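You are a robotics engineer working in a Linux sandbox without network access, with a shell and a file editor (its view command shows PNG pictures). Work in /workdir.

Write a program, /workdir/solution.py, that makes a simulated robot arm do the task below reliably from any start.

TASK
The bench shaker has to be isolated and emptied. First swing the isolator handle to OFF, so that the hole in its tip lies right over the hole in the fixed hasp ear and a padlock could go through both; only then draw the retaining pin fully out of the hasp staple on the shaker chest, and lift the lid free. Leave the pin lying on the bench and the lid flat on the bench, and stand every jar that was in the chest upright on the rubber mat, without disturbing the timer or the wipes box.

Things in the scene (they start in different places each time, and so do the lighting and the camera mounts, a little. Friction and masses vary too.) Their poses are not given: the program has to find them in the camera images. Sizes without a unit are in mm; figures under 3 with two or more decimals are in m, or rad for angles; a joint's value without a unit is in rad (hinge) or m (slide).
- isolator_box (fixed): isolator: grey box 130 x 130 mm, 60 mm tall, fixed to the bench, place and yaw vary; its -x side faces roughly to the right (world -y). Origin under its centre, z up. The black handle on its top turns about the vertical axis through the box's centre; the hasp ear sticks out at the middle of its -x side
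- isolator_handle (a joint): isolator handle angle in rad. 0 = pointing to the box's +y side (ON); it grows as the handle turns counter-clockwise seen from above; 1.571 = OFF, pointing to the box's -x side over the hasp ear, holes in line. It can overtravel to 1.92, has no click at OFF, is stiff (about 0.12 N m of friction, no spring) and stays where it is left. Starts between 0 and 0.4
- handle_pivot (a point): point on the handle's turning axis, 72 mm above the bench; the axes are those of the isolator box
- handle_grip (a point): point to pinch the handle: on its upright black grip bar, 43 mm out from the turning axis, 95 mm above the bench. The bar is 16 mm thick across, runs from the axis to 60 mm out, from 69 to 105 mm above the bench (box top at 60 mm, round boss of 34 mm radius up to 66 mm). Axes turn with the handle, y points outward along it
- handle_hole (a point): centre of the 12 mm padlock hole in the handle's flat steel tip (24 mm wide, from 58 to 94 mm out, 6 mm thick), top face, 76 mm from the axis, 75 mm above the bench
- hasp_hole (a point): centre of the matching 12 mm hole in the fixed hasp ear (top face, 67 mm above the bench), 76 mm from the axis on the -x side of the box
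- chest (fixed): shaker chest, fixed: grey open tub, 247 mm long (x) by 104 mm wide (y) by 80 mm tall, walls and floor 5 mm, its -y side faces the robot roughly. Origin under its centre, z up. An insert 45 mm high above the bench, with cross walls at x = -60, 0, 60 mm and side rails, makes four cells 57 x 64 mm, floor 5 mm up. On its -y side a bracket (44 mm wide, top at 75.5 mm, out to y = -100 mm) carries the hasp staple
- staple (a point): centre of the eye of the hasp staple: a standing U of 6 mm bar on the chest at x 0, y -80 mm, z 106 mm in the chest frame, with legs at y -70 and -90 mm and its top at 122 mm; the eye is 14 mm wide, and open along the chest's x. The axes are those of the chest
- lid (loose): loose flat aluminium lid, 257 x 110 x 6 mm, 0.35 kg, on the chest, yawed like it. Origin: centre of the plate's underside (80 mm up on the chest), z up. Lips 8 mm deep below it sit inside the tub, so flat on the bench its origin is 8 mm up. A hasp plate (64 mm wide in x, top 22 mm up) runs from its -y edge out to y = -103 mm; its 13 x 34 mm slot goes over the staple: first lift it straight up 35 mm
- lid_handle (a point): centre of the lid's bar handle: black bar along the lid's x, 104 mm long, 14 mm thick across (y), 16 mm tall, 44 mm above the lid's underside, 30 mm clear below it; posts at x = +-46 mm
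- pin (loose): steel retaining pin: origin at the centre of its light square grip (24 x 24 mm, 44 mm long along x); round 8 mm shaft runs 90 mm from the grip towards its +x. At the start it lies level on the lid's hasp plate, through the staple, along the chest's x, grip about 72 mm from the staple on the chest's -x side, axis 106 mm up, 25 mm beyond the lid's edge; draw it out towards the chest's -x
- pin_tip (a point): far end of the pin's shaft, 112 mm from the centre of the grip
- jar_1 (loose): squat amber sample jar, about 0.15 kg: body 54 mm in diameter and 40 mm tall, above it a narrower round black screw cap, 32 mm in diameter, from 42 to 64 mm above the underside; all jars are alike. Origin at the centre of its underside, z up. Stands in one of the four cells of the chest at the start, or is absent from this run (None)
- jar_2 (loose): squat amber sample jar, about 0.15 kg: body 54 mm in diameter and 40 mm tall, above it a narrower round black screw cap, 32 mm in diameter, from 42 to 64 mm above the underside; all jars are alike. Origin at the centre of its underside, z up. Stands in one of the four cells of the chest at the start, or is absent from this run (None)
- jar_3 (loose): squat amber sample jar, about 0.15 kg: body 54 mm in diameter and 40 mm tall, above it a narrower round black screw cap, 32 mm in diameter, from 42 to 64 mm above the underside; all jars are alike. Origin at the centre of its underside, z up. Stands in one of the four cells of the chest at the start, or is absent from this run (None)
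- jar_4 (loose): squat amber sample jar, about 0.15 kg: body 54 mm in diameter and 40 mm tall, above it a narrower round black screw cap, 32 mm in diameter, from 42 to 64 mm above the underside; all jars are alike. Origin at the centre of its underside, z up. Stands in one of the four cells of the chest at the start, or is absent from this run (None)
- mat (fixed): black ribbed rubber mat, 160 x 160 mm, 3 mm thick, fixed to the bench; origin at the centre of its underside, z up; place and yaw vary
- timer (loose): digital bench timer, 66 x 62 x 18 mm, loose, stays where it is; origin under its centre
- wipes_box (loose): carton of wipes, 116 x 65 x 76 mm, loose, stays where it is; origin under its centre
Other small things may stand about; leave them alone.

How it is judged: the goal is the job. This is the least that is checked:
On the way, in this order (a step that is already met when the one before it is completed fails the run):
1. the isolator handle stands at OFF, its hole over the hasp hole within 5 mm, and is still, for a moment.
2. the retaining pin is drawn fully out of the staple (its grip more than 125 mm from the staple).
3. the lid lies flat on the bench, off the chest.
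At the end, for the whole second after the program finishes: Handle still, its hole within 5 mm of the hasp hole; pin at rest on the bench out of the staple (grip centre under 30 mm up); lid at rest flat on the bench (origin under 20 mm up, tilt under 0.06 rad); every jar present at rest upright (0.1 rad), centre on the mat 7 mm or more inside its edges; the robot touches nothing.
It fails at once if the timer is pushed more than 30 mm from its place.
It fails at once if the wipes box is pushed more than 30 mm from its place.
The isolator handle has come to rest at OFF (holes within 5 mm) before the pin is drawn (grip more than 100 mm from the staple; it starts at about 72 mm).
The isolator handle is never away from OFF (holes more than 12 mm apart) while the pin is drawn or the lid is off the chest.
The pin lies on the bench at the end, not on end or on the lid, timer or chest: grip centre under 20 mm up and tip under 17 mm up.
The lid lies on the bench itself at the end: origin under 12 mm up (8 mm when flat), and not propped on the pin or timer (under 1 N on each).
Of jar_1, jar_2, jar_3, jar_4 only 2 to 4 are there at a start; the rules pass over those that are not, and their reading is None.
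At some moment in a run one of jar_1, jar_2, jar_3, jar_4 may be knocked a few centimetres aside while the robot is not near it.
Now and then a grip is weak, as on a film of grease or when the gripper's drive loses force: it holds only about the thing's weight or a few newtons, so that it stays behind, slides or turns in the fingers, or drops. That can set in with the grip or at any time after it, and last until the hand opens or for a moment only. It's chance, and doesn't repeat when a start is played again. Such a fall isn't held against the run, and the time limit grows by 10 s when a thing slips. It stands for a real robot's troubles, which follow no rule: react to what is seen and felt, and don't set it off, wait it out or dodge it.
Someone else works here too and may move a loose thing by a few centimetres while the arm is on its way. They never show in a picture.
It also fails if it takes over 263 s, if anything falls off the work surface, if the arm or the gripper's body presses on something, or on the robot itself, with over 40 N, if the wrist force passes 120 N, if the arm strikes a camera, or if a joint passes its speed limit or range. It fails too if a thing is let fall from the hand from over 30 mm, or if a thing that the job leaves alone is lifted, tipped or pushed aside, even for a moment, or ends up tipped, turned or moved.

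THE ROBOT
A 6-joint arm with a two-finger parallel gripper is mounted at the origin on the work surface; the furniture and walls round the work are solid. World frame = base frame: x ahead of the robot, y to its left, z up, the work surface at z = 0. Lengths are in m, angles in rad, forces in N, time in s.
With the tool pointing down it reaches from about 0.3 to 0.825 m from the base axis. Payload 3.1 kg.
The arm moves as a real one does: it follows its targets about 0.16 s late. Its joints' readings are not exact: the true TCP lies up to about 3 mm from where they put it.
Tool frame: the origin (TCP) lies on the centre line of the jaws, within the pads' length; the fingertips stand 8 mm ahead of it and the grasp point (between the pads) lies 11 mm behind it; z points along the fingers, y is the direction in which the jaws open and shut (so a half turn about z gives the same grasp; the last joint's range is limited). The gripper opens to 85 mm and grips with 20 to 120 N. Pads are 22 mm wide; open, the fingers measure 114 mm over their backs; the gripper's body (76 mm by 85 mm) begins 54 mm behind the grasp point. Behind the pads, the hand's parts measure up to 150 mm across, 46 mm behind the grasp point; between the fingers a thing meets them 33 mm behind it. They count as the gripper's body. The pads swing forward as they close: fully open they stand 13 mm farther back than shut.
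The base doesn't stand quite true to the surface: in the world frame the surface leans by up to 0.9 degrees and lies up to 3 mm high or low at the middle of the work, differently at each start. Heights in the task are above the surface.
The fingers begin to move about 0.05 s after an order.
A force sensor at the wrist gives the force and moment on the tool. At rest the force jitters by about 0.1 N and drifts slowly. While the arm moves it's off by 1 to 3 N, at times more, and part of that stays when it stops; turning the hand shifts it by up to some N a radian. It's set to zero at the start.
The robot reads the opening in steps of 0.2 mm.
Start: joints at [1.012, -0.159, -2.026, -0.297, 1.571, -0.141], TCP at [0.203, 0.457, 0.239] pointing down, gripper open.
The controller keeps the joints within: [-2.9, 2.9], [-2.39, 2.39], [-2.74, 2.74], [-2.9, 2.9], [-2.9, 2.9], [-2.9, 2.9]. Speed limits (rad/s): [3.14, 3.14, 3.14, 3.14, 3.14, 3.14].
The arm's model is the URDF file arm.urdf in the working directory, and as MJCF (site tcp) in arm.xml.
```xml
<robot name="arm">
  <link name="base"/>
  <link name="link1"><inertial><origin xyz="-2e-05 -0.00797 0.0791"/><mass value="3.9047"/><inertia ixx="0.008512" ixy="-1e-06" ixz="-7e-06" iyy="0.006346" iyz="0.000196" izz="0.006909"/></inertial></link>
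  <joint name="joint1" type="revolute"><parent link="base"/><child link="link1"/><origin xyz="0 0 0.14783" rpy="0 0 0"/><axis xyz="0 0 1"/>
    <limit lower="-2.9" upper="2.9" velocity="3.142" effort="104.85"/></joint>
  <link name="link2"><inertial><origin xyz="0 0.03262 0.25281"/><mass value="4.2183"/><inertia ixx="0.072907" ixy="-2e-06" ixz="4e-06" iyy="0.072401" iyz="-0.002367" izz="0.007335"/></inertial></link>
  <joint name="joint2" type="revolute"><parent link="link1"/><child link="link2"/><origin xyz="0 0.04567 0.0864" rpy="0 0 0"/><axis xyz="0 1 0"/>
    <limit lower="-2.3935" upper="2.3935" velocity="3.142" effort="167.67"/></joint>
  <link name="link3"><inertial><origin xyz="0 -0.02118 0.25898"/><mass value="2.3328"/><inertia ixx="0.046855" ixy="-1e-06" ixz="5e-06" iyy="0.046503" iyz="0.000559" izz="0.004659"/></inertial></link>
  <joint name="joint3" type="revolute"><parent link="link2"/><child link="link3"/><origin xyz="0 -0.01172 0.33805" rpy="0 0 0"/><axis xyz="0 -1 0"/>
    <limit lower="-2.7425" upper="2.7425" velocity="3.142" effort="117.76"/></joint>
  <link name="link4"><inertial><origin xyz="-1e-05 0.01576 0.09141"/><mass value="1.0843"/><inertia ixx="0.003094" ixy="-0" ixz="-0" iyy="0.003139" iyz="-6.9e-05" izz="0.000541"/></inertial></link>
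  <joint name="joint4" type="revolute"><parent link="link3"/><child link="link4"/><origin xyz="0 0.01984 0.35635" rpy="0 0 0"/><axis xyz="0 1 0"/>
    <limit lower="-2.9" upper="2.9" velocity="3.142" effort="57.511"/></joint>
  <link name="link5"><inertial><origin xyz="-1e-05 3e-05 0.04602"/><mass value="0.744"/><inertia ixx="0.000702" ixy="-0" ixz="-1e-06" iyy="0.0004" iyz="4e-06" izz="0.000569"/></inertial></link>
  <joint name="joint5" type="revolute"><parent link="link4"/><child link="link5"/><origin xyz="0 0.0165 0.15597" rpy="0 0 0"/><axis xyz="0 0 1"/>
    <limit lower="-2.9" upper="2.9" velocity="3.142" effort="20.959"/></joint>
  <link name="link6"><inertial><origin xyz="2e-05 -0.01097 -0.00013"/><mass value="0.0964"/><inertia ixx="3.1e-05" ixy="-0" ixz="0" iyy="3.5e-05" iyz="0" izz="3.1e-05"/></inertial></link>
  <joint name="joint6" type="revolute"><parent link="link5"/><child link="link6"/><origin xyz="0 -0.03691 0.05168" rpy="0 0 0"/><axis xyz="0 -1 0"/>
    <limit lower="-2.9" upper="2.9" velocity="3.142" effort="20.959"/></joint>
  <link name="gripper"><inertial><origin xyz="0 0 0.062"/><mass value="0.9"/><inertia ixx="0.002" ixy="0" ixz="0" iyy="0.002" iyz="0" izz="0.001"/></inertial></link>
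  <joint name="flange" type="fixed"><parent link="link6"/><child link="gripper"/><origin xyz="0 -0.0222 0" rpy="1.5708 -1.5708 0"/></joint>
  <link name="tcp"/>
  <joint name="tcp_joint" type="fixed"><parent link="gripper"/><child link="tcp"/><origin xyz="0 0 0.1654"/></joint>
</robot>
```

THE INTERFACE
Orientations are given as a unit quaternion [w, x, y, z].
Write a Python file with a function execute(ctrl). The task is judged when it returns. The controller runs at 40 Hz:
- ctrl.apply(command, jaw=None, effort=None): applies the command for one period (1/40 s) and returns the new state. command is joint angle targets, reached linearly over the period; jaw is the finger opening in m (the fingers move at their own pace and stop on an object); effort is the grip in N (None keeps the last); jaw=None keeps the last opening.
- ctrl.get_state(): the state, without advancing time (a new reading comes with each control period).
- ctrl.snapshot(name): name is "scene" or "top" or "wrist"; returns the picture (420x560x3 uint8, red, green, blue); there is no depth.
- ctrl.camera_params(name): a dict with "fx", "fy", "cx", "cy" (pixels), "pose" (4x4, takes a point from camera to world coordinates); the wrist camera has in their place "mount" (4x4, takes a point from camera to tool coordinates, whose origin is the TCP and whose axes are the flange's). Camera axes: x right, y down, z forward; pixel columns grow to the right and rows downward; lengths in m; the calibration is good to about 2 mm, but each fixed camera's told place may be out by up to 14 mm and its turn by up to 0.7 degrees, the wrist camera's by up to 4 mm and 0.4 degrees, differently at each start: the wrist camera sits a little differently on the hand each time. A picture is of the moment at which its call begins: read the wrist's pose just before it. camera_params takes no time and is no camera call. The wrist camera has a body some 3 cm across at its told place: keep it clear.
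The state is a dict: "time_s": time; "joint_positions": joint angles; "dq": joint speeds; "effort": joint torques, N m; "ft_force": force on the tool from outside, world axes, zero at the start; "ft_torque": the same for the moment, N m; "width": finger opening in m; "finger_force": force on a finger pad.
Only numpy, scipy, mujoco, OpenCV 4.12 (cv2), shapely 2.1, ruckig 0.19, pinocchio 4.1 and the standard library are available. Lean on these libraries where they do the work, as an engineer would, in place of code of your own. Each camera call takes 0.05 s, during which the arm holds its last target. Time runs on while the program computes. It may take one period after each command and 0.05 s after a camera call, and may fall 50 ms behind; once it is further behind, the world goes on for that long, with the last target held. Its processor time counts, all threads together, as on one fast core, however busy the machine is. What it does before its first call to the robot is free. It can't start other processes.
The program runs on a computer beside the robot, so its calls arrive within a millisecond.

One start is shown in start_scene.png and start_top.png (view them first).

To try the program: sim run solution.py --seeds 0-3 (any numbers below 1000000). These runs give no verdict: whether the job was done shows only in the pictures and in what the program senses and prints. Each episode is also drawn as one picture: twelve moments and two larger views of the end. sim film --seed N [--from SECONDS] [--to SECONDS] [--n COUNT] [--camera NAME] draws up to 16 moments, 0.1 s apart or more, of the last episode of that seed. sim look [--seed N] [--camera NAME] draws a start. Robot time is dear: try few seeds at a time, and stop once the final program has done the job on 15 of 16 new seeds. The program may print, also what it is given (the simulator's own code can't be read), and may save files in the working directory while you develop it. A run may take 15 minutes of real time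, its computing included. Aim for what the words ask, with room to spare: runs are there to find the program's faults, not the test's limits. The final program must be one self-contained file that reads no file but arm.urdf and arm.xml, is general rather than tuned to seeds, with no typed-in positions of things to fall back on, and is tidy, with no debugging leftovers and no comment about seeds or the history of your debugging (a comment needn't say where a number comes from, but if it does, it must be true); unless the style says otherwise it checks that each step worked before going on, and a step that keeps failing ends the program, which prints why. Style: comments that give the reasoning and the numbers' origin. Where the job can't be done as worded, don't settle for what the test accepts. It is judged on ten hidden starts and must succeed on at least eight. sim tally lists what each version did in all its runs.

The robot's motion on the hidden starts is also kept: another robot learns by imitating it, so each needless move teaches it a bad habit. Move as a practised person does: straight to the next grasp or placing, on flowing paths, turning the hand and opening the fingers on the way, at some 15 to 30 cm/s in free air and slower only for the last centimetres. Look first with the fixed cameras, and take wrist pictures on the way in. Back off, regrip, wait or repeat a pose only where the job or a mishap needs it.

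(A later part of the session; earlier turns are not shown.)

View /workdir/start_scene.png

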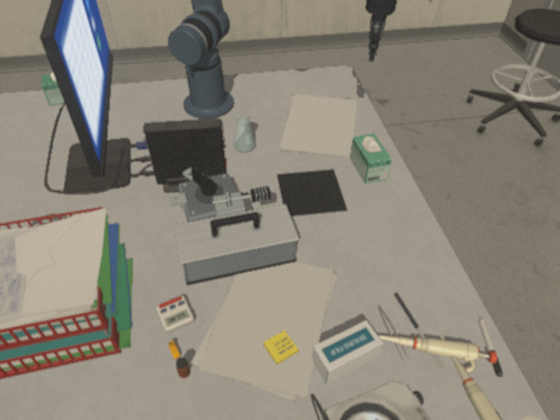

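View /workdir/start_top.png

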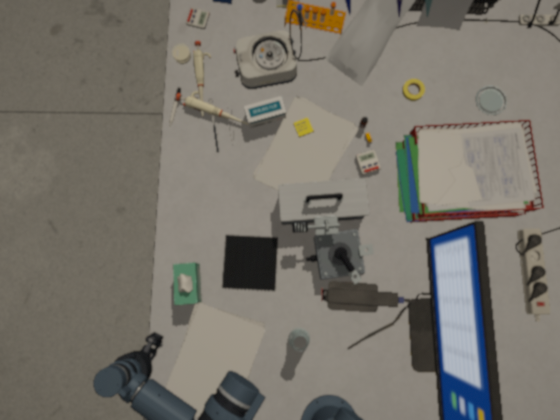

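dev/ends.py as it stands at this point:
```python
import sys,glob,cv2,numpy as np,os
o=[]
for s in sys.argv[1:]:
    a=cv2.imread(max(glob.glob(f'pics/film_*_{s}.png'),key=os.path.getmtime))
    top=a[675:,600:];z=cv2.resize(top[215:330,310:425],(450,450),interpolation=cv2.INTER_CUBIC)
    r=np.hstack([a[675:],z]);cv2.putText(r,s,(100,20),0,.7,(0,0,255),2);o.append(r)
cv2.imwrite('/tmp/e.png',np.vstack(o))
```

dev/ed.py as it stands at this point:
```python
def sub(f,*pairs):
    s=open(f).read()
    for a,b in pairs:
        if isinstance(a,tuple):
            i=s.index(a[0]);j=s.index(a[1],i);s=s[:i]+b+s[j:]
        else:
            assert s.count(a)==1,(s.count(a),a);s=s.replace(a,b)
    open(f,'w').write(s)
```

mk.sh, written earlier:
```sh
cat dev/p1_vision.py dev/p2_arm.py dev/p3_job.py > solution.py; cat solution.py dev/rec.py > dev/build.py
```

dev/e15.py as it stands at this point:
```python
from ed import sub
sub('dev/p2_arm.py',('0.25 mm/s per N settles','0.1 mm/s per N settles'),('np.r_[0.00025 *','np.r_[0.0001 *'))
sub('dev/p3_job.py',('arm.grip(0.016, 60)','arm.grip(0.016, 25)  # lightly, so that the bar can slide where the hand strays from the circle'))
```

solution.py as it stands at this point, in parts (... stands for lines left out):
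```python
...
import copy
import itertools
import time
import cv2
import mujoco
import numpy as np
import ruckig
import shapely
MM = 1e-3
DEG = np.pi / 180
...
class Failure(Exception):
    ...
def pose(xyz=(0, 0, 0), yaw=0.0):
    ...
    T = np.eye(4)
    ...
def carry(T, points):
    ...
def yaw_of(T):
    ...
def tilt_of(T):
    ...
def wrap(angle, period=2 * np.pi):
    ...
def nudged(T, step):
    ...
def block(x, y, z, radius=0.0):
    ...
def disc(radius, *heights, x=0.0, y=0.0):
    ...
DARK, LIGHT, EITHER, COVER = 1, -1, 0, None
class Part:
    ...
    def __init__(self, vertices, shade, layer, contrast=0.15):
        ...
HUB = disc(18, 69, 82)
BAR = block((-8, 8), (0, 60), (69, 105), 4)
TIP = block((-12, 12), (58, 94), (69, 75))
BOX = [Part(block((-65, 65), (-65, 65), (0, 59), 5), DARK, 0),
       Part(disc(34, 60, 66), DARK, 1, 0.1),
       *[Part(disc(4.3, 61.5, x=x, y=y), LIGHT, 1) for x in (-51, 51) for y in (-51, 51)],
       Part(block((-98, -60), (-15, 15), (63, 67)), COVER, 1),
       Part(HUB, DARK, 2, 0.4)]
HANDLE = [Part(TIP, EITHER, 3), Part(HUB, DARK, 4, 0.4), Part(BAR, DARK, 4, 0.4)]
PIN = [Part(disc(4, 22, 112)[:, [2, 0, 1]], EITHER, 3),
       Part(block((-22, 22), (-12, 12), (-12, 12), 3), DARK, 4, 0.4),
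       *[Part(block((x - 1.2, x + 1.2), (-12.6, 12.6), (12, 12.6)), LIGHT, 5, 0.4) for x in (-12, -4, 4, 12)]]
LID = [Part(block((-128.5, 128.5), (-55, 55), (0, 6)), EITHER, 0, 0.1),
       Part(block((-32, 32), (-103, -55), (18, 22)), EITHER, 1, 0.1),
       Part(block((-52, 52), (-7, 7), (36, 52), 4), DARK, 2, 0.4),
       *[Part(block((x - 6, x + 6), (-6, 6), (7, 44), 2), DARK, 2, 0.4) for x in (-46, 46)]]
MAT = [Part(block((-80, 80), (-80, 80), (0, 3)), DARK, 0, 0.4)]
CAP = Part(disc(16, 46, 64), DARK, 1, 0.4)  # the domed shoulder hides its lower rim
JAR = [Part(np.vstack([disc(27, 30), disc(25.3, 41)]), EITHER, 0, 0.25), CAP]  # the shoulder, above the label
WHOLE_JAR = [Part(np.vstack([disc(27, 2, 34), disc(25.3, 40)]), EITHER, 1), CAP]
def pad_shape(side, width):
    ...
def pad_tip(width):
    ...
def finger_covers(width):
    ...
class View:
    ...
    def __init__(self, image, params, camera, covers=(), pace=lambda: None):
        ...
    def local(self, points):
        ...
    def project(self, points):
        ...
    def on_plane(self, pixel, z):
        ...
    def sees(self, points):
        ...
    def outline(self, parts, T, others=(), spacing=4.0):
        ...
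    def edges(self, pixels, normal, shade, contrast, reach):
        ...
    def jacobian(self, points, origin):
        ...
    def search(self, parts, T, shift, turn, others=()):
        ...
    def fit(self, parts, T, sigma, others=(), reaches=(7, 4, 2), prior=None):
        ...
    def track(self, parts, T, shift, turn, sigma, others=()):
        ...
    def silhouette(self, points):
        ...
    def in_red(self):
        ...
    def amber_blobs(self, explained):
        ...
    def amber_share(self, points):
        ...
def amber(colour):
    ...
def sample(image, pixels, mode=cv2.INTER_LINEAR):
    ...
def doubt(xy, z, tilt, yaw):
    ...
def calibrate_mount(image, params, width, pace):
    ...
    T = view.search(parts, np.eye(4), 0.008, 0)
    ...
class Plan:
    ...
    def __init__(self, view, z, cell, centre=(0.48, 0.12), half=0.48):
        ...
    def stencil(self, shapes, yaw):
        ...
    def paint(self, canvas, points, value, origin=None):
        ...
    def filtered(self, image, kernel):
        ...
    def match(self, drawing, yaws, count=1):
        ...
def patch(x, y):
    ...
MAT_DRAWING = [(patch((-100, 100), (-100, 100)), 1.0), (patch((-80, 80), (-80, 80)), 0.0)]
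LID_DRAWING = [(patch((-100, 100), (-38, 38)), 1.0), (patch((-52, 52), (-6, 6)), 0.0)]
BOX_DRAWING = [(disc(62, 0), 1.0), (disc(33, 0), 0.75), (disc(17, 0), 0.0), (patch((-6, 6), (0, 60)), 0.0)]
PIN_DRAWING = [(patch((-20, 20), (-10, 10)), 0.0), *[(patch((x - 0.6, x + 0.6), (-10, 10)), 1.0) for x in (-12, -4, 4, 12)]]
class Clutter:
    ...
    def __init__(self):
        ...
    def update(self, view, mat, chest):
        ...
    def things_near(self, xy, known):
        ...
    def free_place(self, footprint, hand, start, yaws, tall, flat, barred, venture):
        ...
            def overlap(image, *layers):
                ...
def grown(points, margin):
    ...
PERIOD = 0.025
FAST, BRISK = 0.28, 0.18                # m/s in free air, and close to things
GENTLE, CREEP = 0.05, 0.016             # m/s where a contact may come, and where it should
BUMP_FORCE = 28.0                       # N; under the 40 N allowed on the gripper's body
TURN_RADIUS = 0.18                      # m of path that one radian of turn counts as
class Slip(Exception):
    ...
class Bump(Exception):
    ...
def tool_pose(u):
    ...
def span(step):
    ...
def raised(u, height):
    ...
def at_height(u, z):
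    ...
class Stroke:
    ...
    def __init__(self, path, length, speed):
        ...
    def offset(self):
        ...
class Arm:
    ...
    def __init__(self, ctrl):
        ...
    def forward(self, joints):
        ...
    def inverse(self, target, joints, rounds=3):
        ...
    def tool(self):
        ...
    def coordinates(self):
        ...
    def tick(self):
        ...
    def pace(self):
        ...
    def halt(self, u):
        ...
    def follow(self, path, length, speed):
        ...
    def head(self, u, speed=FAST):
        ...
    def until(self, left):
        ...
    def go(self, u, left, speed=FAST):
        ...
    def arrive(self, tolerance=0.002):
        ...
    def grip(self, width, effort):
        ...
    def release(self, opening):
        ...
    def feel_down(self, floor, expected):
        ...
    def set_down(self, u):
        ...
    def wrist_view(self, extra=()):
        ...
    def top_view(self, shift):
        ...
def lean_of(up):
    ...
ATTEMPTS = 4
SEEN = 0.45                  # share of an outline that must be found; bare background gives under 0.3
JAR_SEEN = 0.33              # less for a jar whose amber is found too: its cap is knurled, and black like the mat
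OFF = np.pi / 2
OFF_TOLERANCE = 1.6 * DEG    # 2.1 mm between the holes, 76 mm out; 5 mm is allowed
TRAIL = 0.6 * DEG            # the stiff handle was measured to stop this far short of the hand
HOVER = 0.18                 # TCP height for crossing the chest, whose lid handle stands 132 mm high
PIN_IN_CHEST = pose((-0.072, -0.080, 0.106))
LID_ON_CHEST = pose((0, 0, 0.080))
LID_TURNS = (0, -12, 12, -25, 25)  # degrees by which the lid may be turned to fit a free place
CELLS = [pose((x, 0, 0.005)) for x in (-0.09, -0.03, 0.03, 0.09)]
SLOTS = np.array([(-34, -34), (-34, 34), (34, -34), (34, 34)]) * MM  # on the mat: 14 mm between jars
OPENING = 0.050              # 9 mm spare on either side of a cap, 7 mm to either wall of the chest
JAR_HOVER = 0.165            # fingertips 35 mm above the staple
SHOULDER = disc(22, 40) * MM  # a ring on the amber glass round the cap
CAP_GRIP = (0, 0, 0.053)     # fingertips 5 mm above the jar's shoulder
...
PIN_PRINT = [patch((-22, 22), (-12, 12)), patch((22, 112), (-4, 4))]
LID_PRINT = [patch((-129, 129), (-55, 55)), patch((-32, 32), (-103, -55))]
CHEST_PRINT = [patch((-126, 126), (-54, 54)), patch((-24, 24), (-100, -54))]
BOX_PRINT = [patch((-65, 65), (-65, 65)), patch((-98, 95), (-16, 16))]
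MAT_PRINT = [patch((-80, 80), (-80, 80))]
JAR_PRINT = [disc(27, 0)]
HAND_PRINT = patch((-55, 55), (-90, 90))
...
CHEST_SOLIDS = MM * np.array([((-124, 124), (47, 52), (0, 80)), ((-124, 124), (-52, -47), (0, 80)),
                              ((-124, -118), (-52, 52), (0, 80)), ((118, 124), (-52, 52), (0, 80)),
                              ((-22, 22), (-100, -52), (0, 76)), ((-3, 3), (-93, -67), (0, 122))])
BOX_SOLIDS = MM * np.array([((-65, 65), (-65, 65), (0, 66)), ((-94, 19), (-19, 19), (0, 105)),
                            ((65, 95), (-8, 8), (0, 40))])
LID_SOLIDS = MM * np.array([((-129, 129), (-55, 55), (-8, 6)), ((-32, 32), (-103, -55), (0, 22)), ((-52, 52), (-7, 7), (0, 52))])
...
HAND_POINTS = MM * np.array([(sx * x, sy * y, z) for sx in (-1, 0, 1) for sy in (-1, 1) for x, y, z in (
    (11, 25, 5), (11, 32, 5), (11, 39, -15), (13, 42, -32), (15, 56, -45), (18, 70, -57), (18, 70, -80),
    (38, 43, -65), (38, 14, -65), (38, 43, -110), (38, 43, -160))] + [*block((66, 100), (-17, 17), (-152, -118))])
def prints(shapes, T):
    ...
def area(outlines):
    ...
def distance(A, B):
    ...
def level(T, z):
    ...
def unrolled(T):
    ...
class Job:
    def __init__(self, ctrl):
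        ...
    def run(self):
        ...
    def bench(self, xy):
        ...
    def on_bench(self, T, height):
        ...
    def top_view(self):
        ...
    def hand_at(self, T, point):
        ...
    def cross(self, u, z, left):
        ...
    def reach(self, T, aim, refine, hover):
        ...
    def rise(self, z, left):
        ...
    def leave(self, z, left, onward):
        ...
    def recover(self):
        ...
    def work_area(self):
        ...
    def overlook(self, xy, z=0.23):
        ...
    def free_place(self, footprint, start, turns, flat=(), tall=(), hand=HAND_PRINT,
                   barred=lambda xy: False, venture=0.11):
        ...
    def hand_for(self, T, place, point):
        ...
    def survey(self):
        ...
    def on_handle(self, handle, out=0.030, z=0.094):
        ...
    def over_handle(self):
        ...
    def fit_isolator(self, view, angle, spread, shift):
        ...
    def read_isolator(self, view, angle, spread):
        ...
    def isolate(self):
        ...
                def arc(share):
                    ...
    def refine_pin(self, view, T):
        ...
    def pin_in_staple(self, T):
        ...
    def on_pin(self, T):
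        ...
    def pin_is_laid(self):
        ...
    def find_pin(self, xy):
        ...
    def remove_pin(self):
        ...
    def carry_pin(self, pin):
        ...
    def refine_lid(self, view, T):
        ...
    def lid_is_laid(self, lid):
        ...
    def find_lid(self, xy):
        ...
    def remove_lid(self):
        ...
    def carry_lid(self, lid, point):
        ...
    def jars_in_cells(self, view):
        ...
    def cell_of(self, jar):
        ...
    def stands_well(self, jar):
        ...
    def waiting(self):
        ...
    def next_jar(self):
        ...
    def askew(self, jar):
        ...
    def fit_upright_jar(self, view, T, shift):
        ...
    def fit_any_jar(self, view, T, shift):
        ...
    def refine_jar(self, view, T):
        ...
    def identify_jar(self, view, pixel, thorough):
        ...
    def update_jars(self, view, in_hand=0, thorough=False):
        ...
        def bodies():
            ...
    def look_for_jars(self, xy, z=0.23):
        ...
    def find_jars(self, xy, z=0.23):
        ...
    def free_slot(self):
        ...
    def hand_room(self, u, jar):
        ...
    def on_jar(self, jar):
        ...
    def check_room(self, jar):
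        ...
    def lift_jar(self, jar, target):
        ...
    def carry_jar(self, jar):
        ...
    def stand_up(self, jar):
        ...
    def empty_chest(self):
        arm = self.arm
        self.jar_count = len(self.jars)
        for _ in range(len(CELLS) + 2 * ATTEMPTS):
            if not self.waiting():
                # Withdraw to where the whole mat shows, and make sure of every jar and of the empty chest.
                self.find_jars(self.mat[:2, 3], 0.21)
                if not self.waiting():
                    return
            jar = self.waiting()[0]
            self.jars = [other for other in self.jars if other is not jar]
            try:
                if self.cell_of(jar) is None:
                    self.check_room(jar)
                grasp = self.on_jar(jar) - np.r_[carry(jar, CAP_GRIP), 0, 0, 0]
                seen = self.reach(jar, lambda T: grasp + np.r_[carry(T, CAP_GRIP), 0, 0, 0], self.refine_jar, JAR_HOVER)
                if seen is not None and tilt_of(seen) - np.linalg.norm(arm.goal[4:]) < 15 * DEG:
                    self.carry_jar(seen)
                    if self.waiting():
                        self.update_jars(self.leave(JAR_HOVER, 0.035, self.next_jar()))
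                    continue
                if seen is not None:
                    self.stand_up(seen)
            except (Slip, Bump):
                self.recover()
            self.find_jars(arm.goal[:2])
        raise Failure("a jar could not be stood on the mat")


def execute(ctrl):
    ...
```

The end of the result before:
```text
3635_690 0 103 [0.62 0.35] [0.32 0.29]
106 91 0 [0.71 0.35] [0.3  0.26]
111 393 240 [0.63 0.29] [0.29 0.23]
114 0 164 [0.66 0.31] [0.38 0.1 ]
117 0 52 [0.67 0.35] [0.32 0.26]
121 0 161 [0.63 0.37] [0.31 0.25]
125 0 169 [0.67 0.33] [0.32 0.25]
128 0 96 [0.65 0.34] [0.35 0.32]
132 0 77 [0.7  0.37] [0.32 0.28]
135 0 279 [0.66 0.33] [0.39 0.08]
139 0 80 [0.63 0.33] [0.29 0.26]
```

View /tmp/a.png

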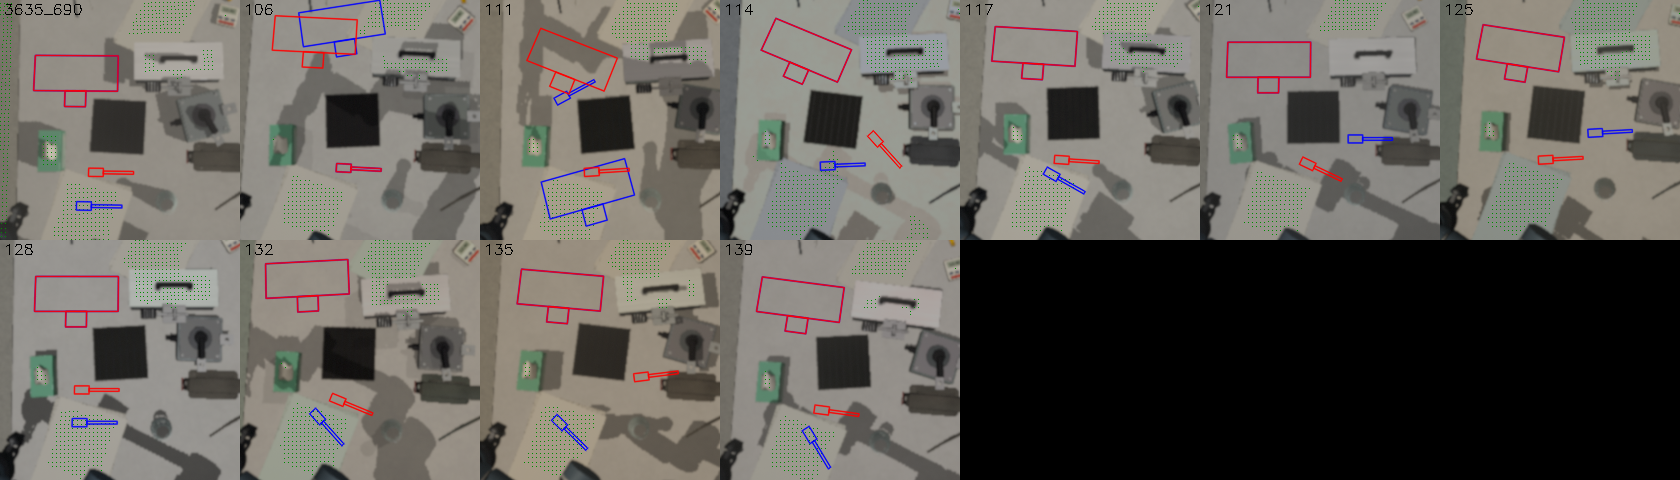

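```bash
cd /workdir && cp dev/build.py dev/pin_only.py && echo 'Job.run=lambda s:(s.survey(),s.isolate(),s.remove_pin())' >> dev/pin_only.py && sim run dev/pin_only.py --seeds 114,135,510 | grep -v data/ && python dev/ends.py 114 135 510
```

View /tmp/e.png

```text
seed 114: ran (14.65 s)
  peaks (forces smoothed over 0.04 s; joint_speed as a share of its limit): {'wrist_N': 10.08, 'joint_speed': 0.43}; upsets: ['jar_1 knocked at 10.8 s']
  printed:
    7.2 isolate 90.16
    13.3 remove_pin [313.2 259.8   6.5] yaw -87.88 tilt [ 0.  -3.7]
    Done: isolator OFF, pin and lid on the bench, 0 jars on the mat.
seed 135: ran (14.62 s, 0.05 s of it while the program computed)
  peaks (forces smoothed over 0.04 s; joint_speed as a share of its limit): {'wrist_N': 11.97, 'joint_speed': 0.44}
  printed:
    7.1 isolate 89.64
    13.3 remove_pin [319.4 215.9   9.8] yaw -86.89 tilt [ 0.7 -2.6]
    Done: isolator OFF, pin and lid on the bench, 0 jars on the mat.
seed 510: ran (14.55 s)
  peaks (forces smoothed over 0.04 s; joint_speed as a share of its limit): {'wrist_N': 8.68, 'joint_speed': 0.42}
  printed:
    6.9 isolate 90.29
    13.2 remove_pin [324.8 287.4   7.5] yaw -91.76 tilt [-0.4 -5.4]
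    Done: isolator OFF, pin and lid on the bench, 0 jars on the mat.
seed 114 drawn, picture: /workdir/pics/film_76_114.png
seed 135 drawn, picture: /workdir/pics/film_76_135.png
seed 510 drawn, picture: /workdir/pics/film_76_510.png
3 run
```

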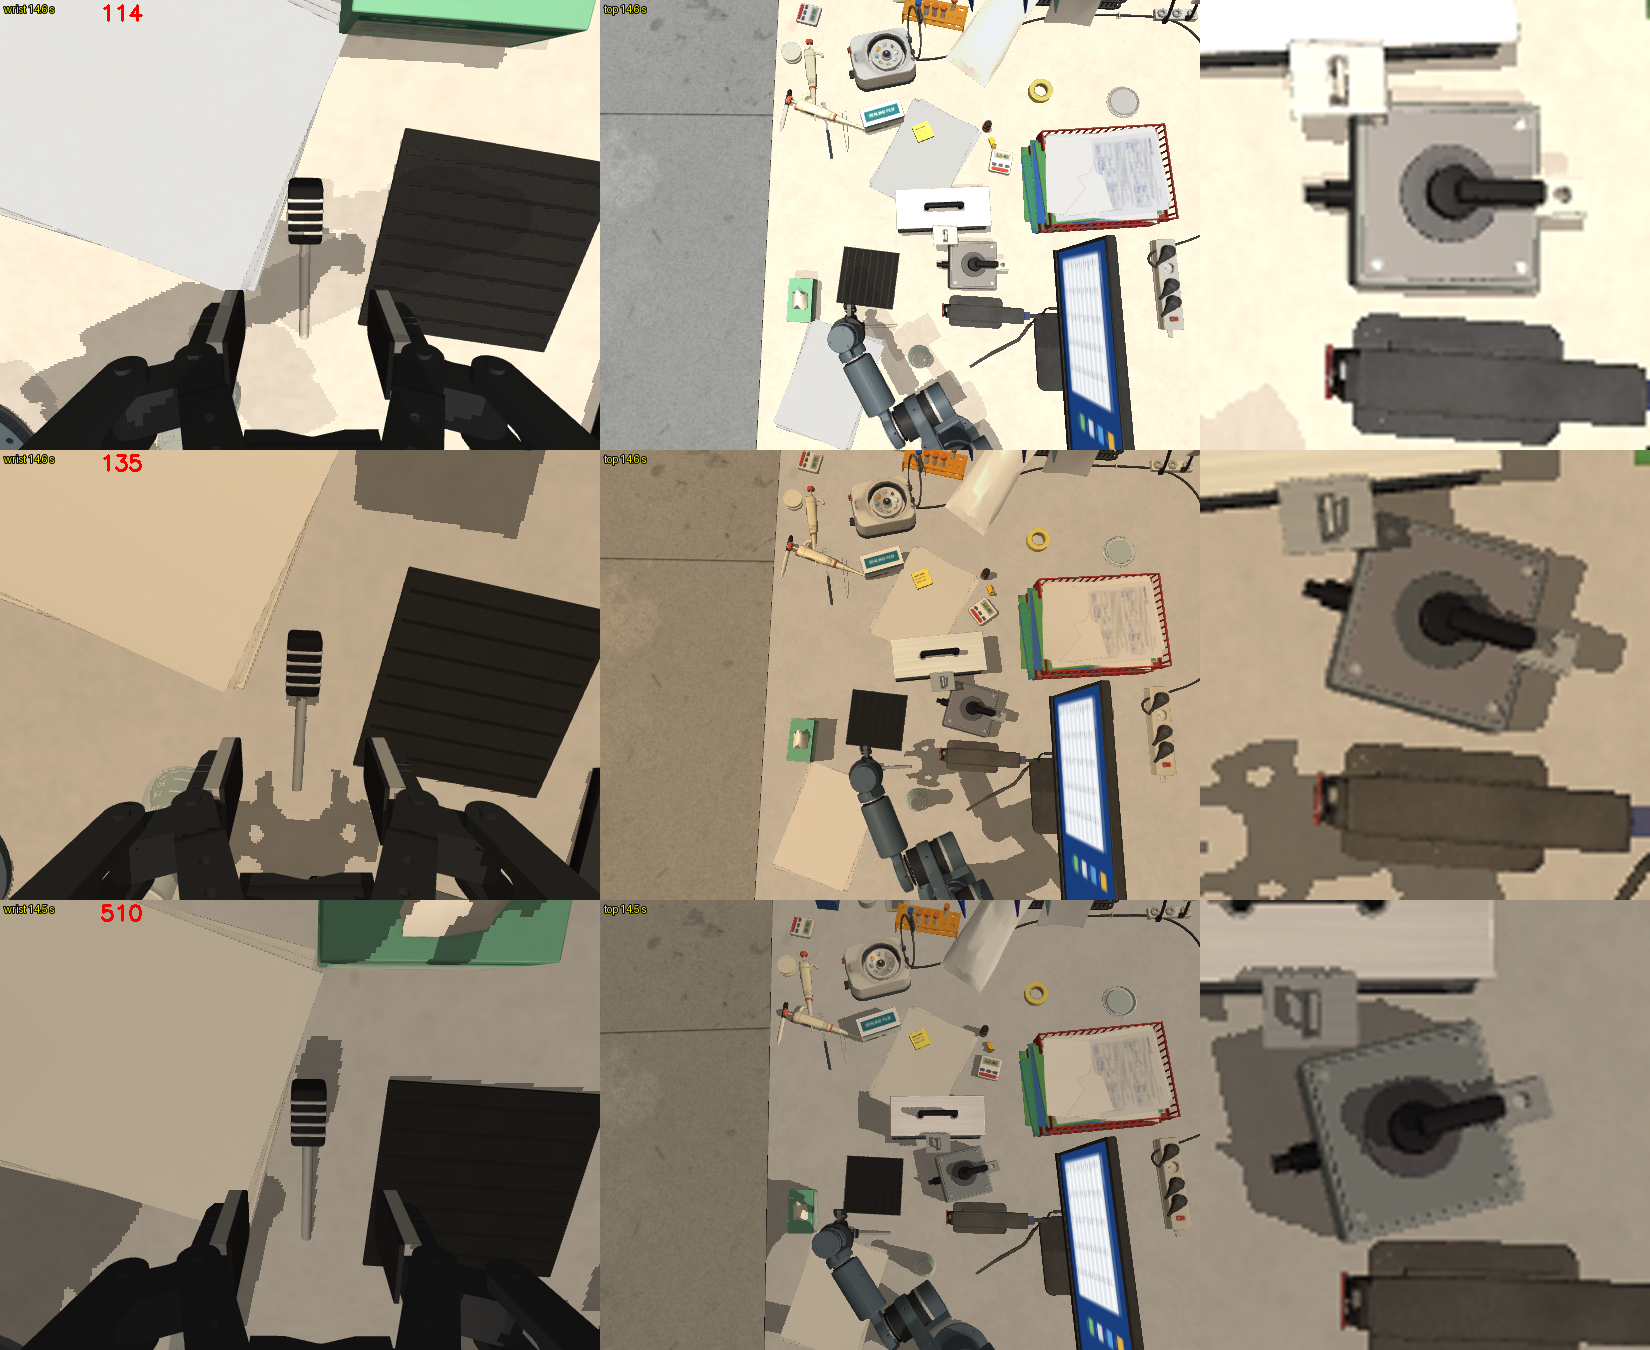

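```bash
cd /workdir && python - <<'E'
import sys;sys.path.insert(0,'dev')
from ed import sub
sub('dev/p3_job.py',("        self.jar_count = len(self.jars)\n","        self.jar_count = max(len(self.jars), 2)  # the chest holds two jars at least\n"))
E
sh dev/mk.sh; diff dev/prev29.py solution.py | grep '^>' ; md5sum solution.py; sim run solution.py --seeds 600-603 && python dev/ends.py 600 601 602 603; sim tally | tail -1
```

View /tmp/e.png

```text
>         self.plan = self.steps = self.shade = self.tint = self.paper = self.solid = self.outside = None
>         # The bench round the mat is the reference; its hue, unlike its brightness, is the same in shadow.
>         colour = np.log(plan.colour + 5)
>         bench = colour[(around > 0.12) & (around < 0.2) & plan.clear]
>         brightness = bench.mean(1, keepdims=True)
>         ratio = colour - np.median(bench - brightness, axis=0) - np.median(brightness)
>             self.paper = np.zeros(tint.shape, bool)
>         # Sheets of paper were measured to be tinted by 0.02 or more, the lit bench by 0.015 at most.
>         # Their outer 24 mm are left out, as a finger may well stand there.
>         sheets = cv2.erode((cv2.blur(tint, (3, 3)) > 0.017).astype(np.uint8), np.ones((9, 9)))
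>         self.paper = np.where(plan.clear & (ratio.mean(2) > -0.15), sheets > 0, self.paper)
>         faint = np.maximum(np.clip((self.steps - 0.03) / 0.03, 0, 1), 2.0 * self.paper).astype(np.float32)
>             seen = refine(arm.wrist_view(), T)
>             if seen is None:
>                 # In dim light the picture may only have been blurred: take another from rest.
>                 arm.halt(arm.command)
>                 arm.arrive(0.005)
>                 seen = refine(arm.wrist_view(), T)
>             if seen is None:
>                 break
>             T = seen
>             if span(aim(T) - u) < 0.012:
>         # The pin also stays on the staple's side of the chest, or its shaft would sweep the lid's bar,
>         # and towards the end at which it was drawn, or it would have to cross the isolator.
>                                 barred=lambda xy: ((xy - self.chest[:2, 3]) @ self.chest[:2, :2] > -0.07).any(-1))
>             apart = all(np.linalg.norm(found[:3, 3] - jar[:3, 3]) > 0.03 for jar in confirmed)
>             if apart and quality > (JAR_SEEN if missing else 0.4):
>         self.jar_count = max(len(self.jars), 2)  # the chest holds two jars at least
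bc881c789f985e1e05d25140d9ff30e5  solution.py
seed 600: ran (36.3 s)
  peaks (forces smoothed over 0.04 s; joint_speed as a share of its limit): {'wrist_N': 14.1, 'joint_speed': 0.47}; upsets: ['jar_4 knocked at 13.8 s']
  printed:
    Done: isolator OFF, pin and lid on the bench, 2 jars on the mat.
seed 601: ran (35.83 s)
  peaks (forces smoothed over 0.04 s; joint_speed as a share of its limit): {'wrist_N': 11.98, 'joint_speed': 0.43}
  printed:
    Done: isolator OFF, pin and lid on the bench, 2 jars on the mat.
seed 602: ran (43.13 s)
  peaks (forces smoothed over 0.04 s; joint_speed as a share of its limit): {'wrist_N': 13.88, 'joint_speed': 0.43}
  printed:
    Done: isolator OFF, pin and lid on the bench, 3 jars on the mat.
seed 603: ran (40.4 s, 0.5 s of it while the program computed)
  peaks (forces smoothed over 0.04 s; joint_speed as a share of its limit): {'wrist_N': 11.76, 'joint_speed': 0.44}
  printed:
    Done: isolator OFF, pin and lid on the bench, 2 jars on the mat.
seed 600 drawn, picture: /workdir/pics/film_80_600.png
seed 601 drawn, picture: /workdir/pics/film_80_601.png
seed 602 drawn, picture: /workdir/pics/film_80_602.png
seed 603 drawn, picture: /workdir/pics/film_80_603.png
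4 run
version 32, solution.py as it stands: 4 runs, on seeds 600-603; peak wrist force 14 N, highest fall 0 mm, largest shift of a thing to be left alone 0 mm
```

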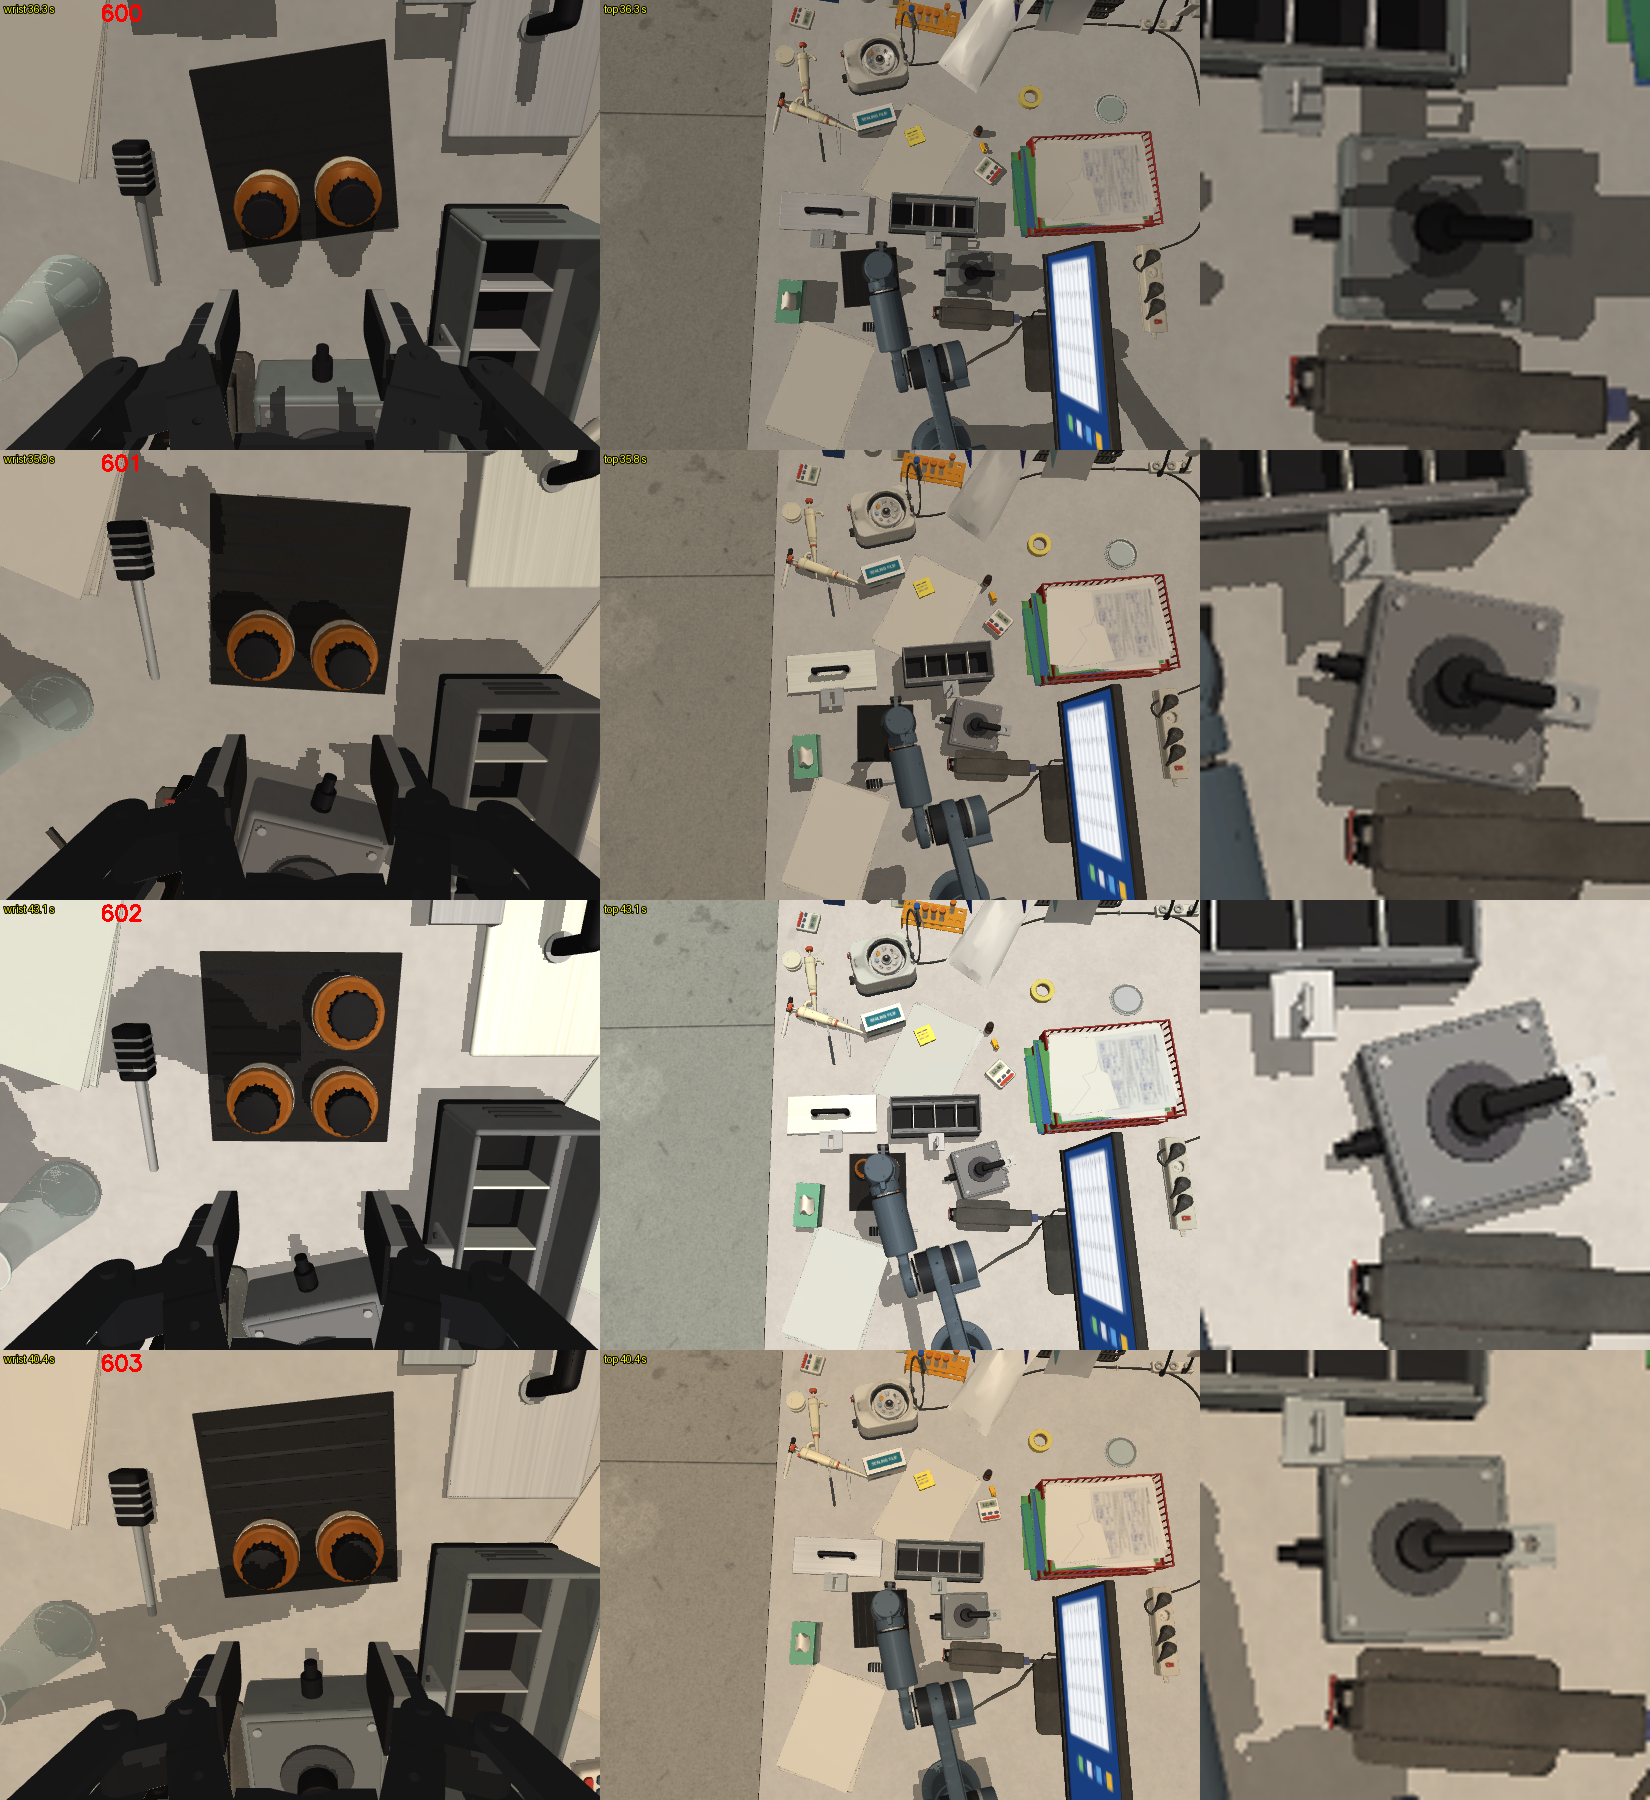

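```bash
cd /workdir && sim film --seed 603 --from 14 --to 21 --n 8 --camera wrist; sim run solution.py --seeds 604-607 && python dev/ends.py 604 605 606 607; sim tally | tail -1
```

View /tmp/e.png

View /workdir/pics/part_17_603.png

```text
picture: /workdir/pics/part_17_603.png
seed 604: ran (36.03 s, 0.05 s of it while the program computed)
  peaks (forces smoothed over 0.04 s; joint_speed as a share of its limit): {'wrist_N': 19.27, 'joint_speed': 0.43}
  printed:
    Done: isolator OFF, pin and lid on the bench, 2 jars on the mat.
seed 605: ran (46.43 s)
  peaks (forces smoothed over 0.04 s; joint_speed as a share of its limit): {'wrist_N': 12.17, 'joint_speed': 0.42}
  printed:
    Done: isolator OFF, pin and lid on the bench, 3 jars on the mat.
seed 606: ran (43.11 s, 0.06 s of it while the program computed)
  peaks (forces smoothed over 0.04 s; joint_speed as a share of its limit): {'wrist_N': 13.61, 'joint_speed': 0.43}
  printed:
    Done: isolator OFF, pin and lid on the bench, 3 jars on the mat.
seed 607: ran (37.28 s, 0.05 s of it while the program computed)
  peaks (forces smoothed over 0.04 s; joint_speed as a share of its limit): {'wrist_N': 14.52, 'joint_speed': 0.42}
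  printed:
    Done: isolator OFF, pin and lid on the bench, 2 jars on the mat.
seed 604 drawn, picture: /workdir/pics/film_84_604.png
seed 605 drawn, picture: /workdir/pics/film_84_605.png
seed 606 drawn, picture: /workdir/pics/film_84_606.png
seed 607 drawn, picture: /workdir/pics/film_84_607.png
4 run
version 32, solution.py as it stands: 8 runs, on seeds 600-607; peak wrist force 19 N, highest fall 0 mm, largest shift of a thing to be left alone 0 mm
```

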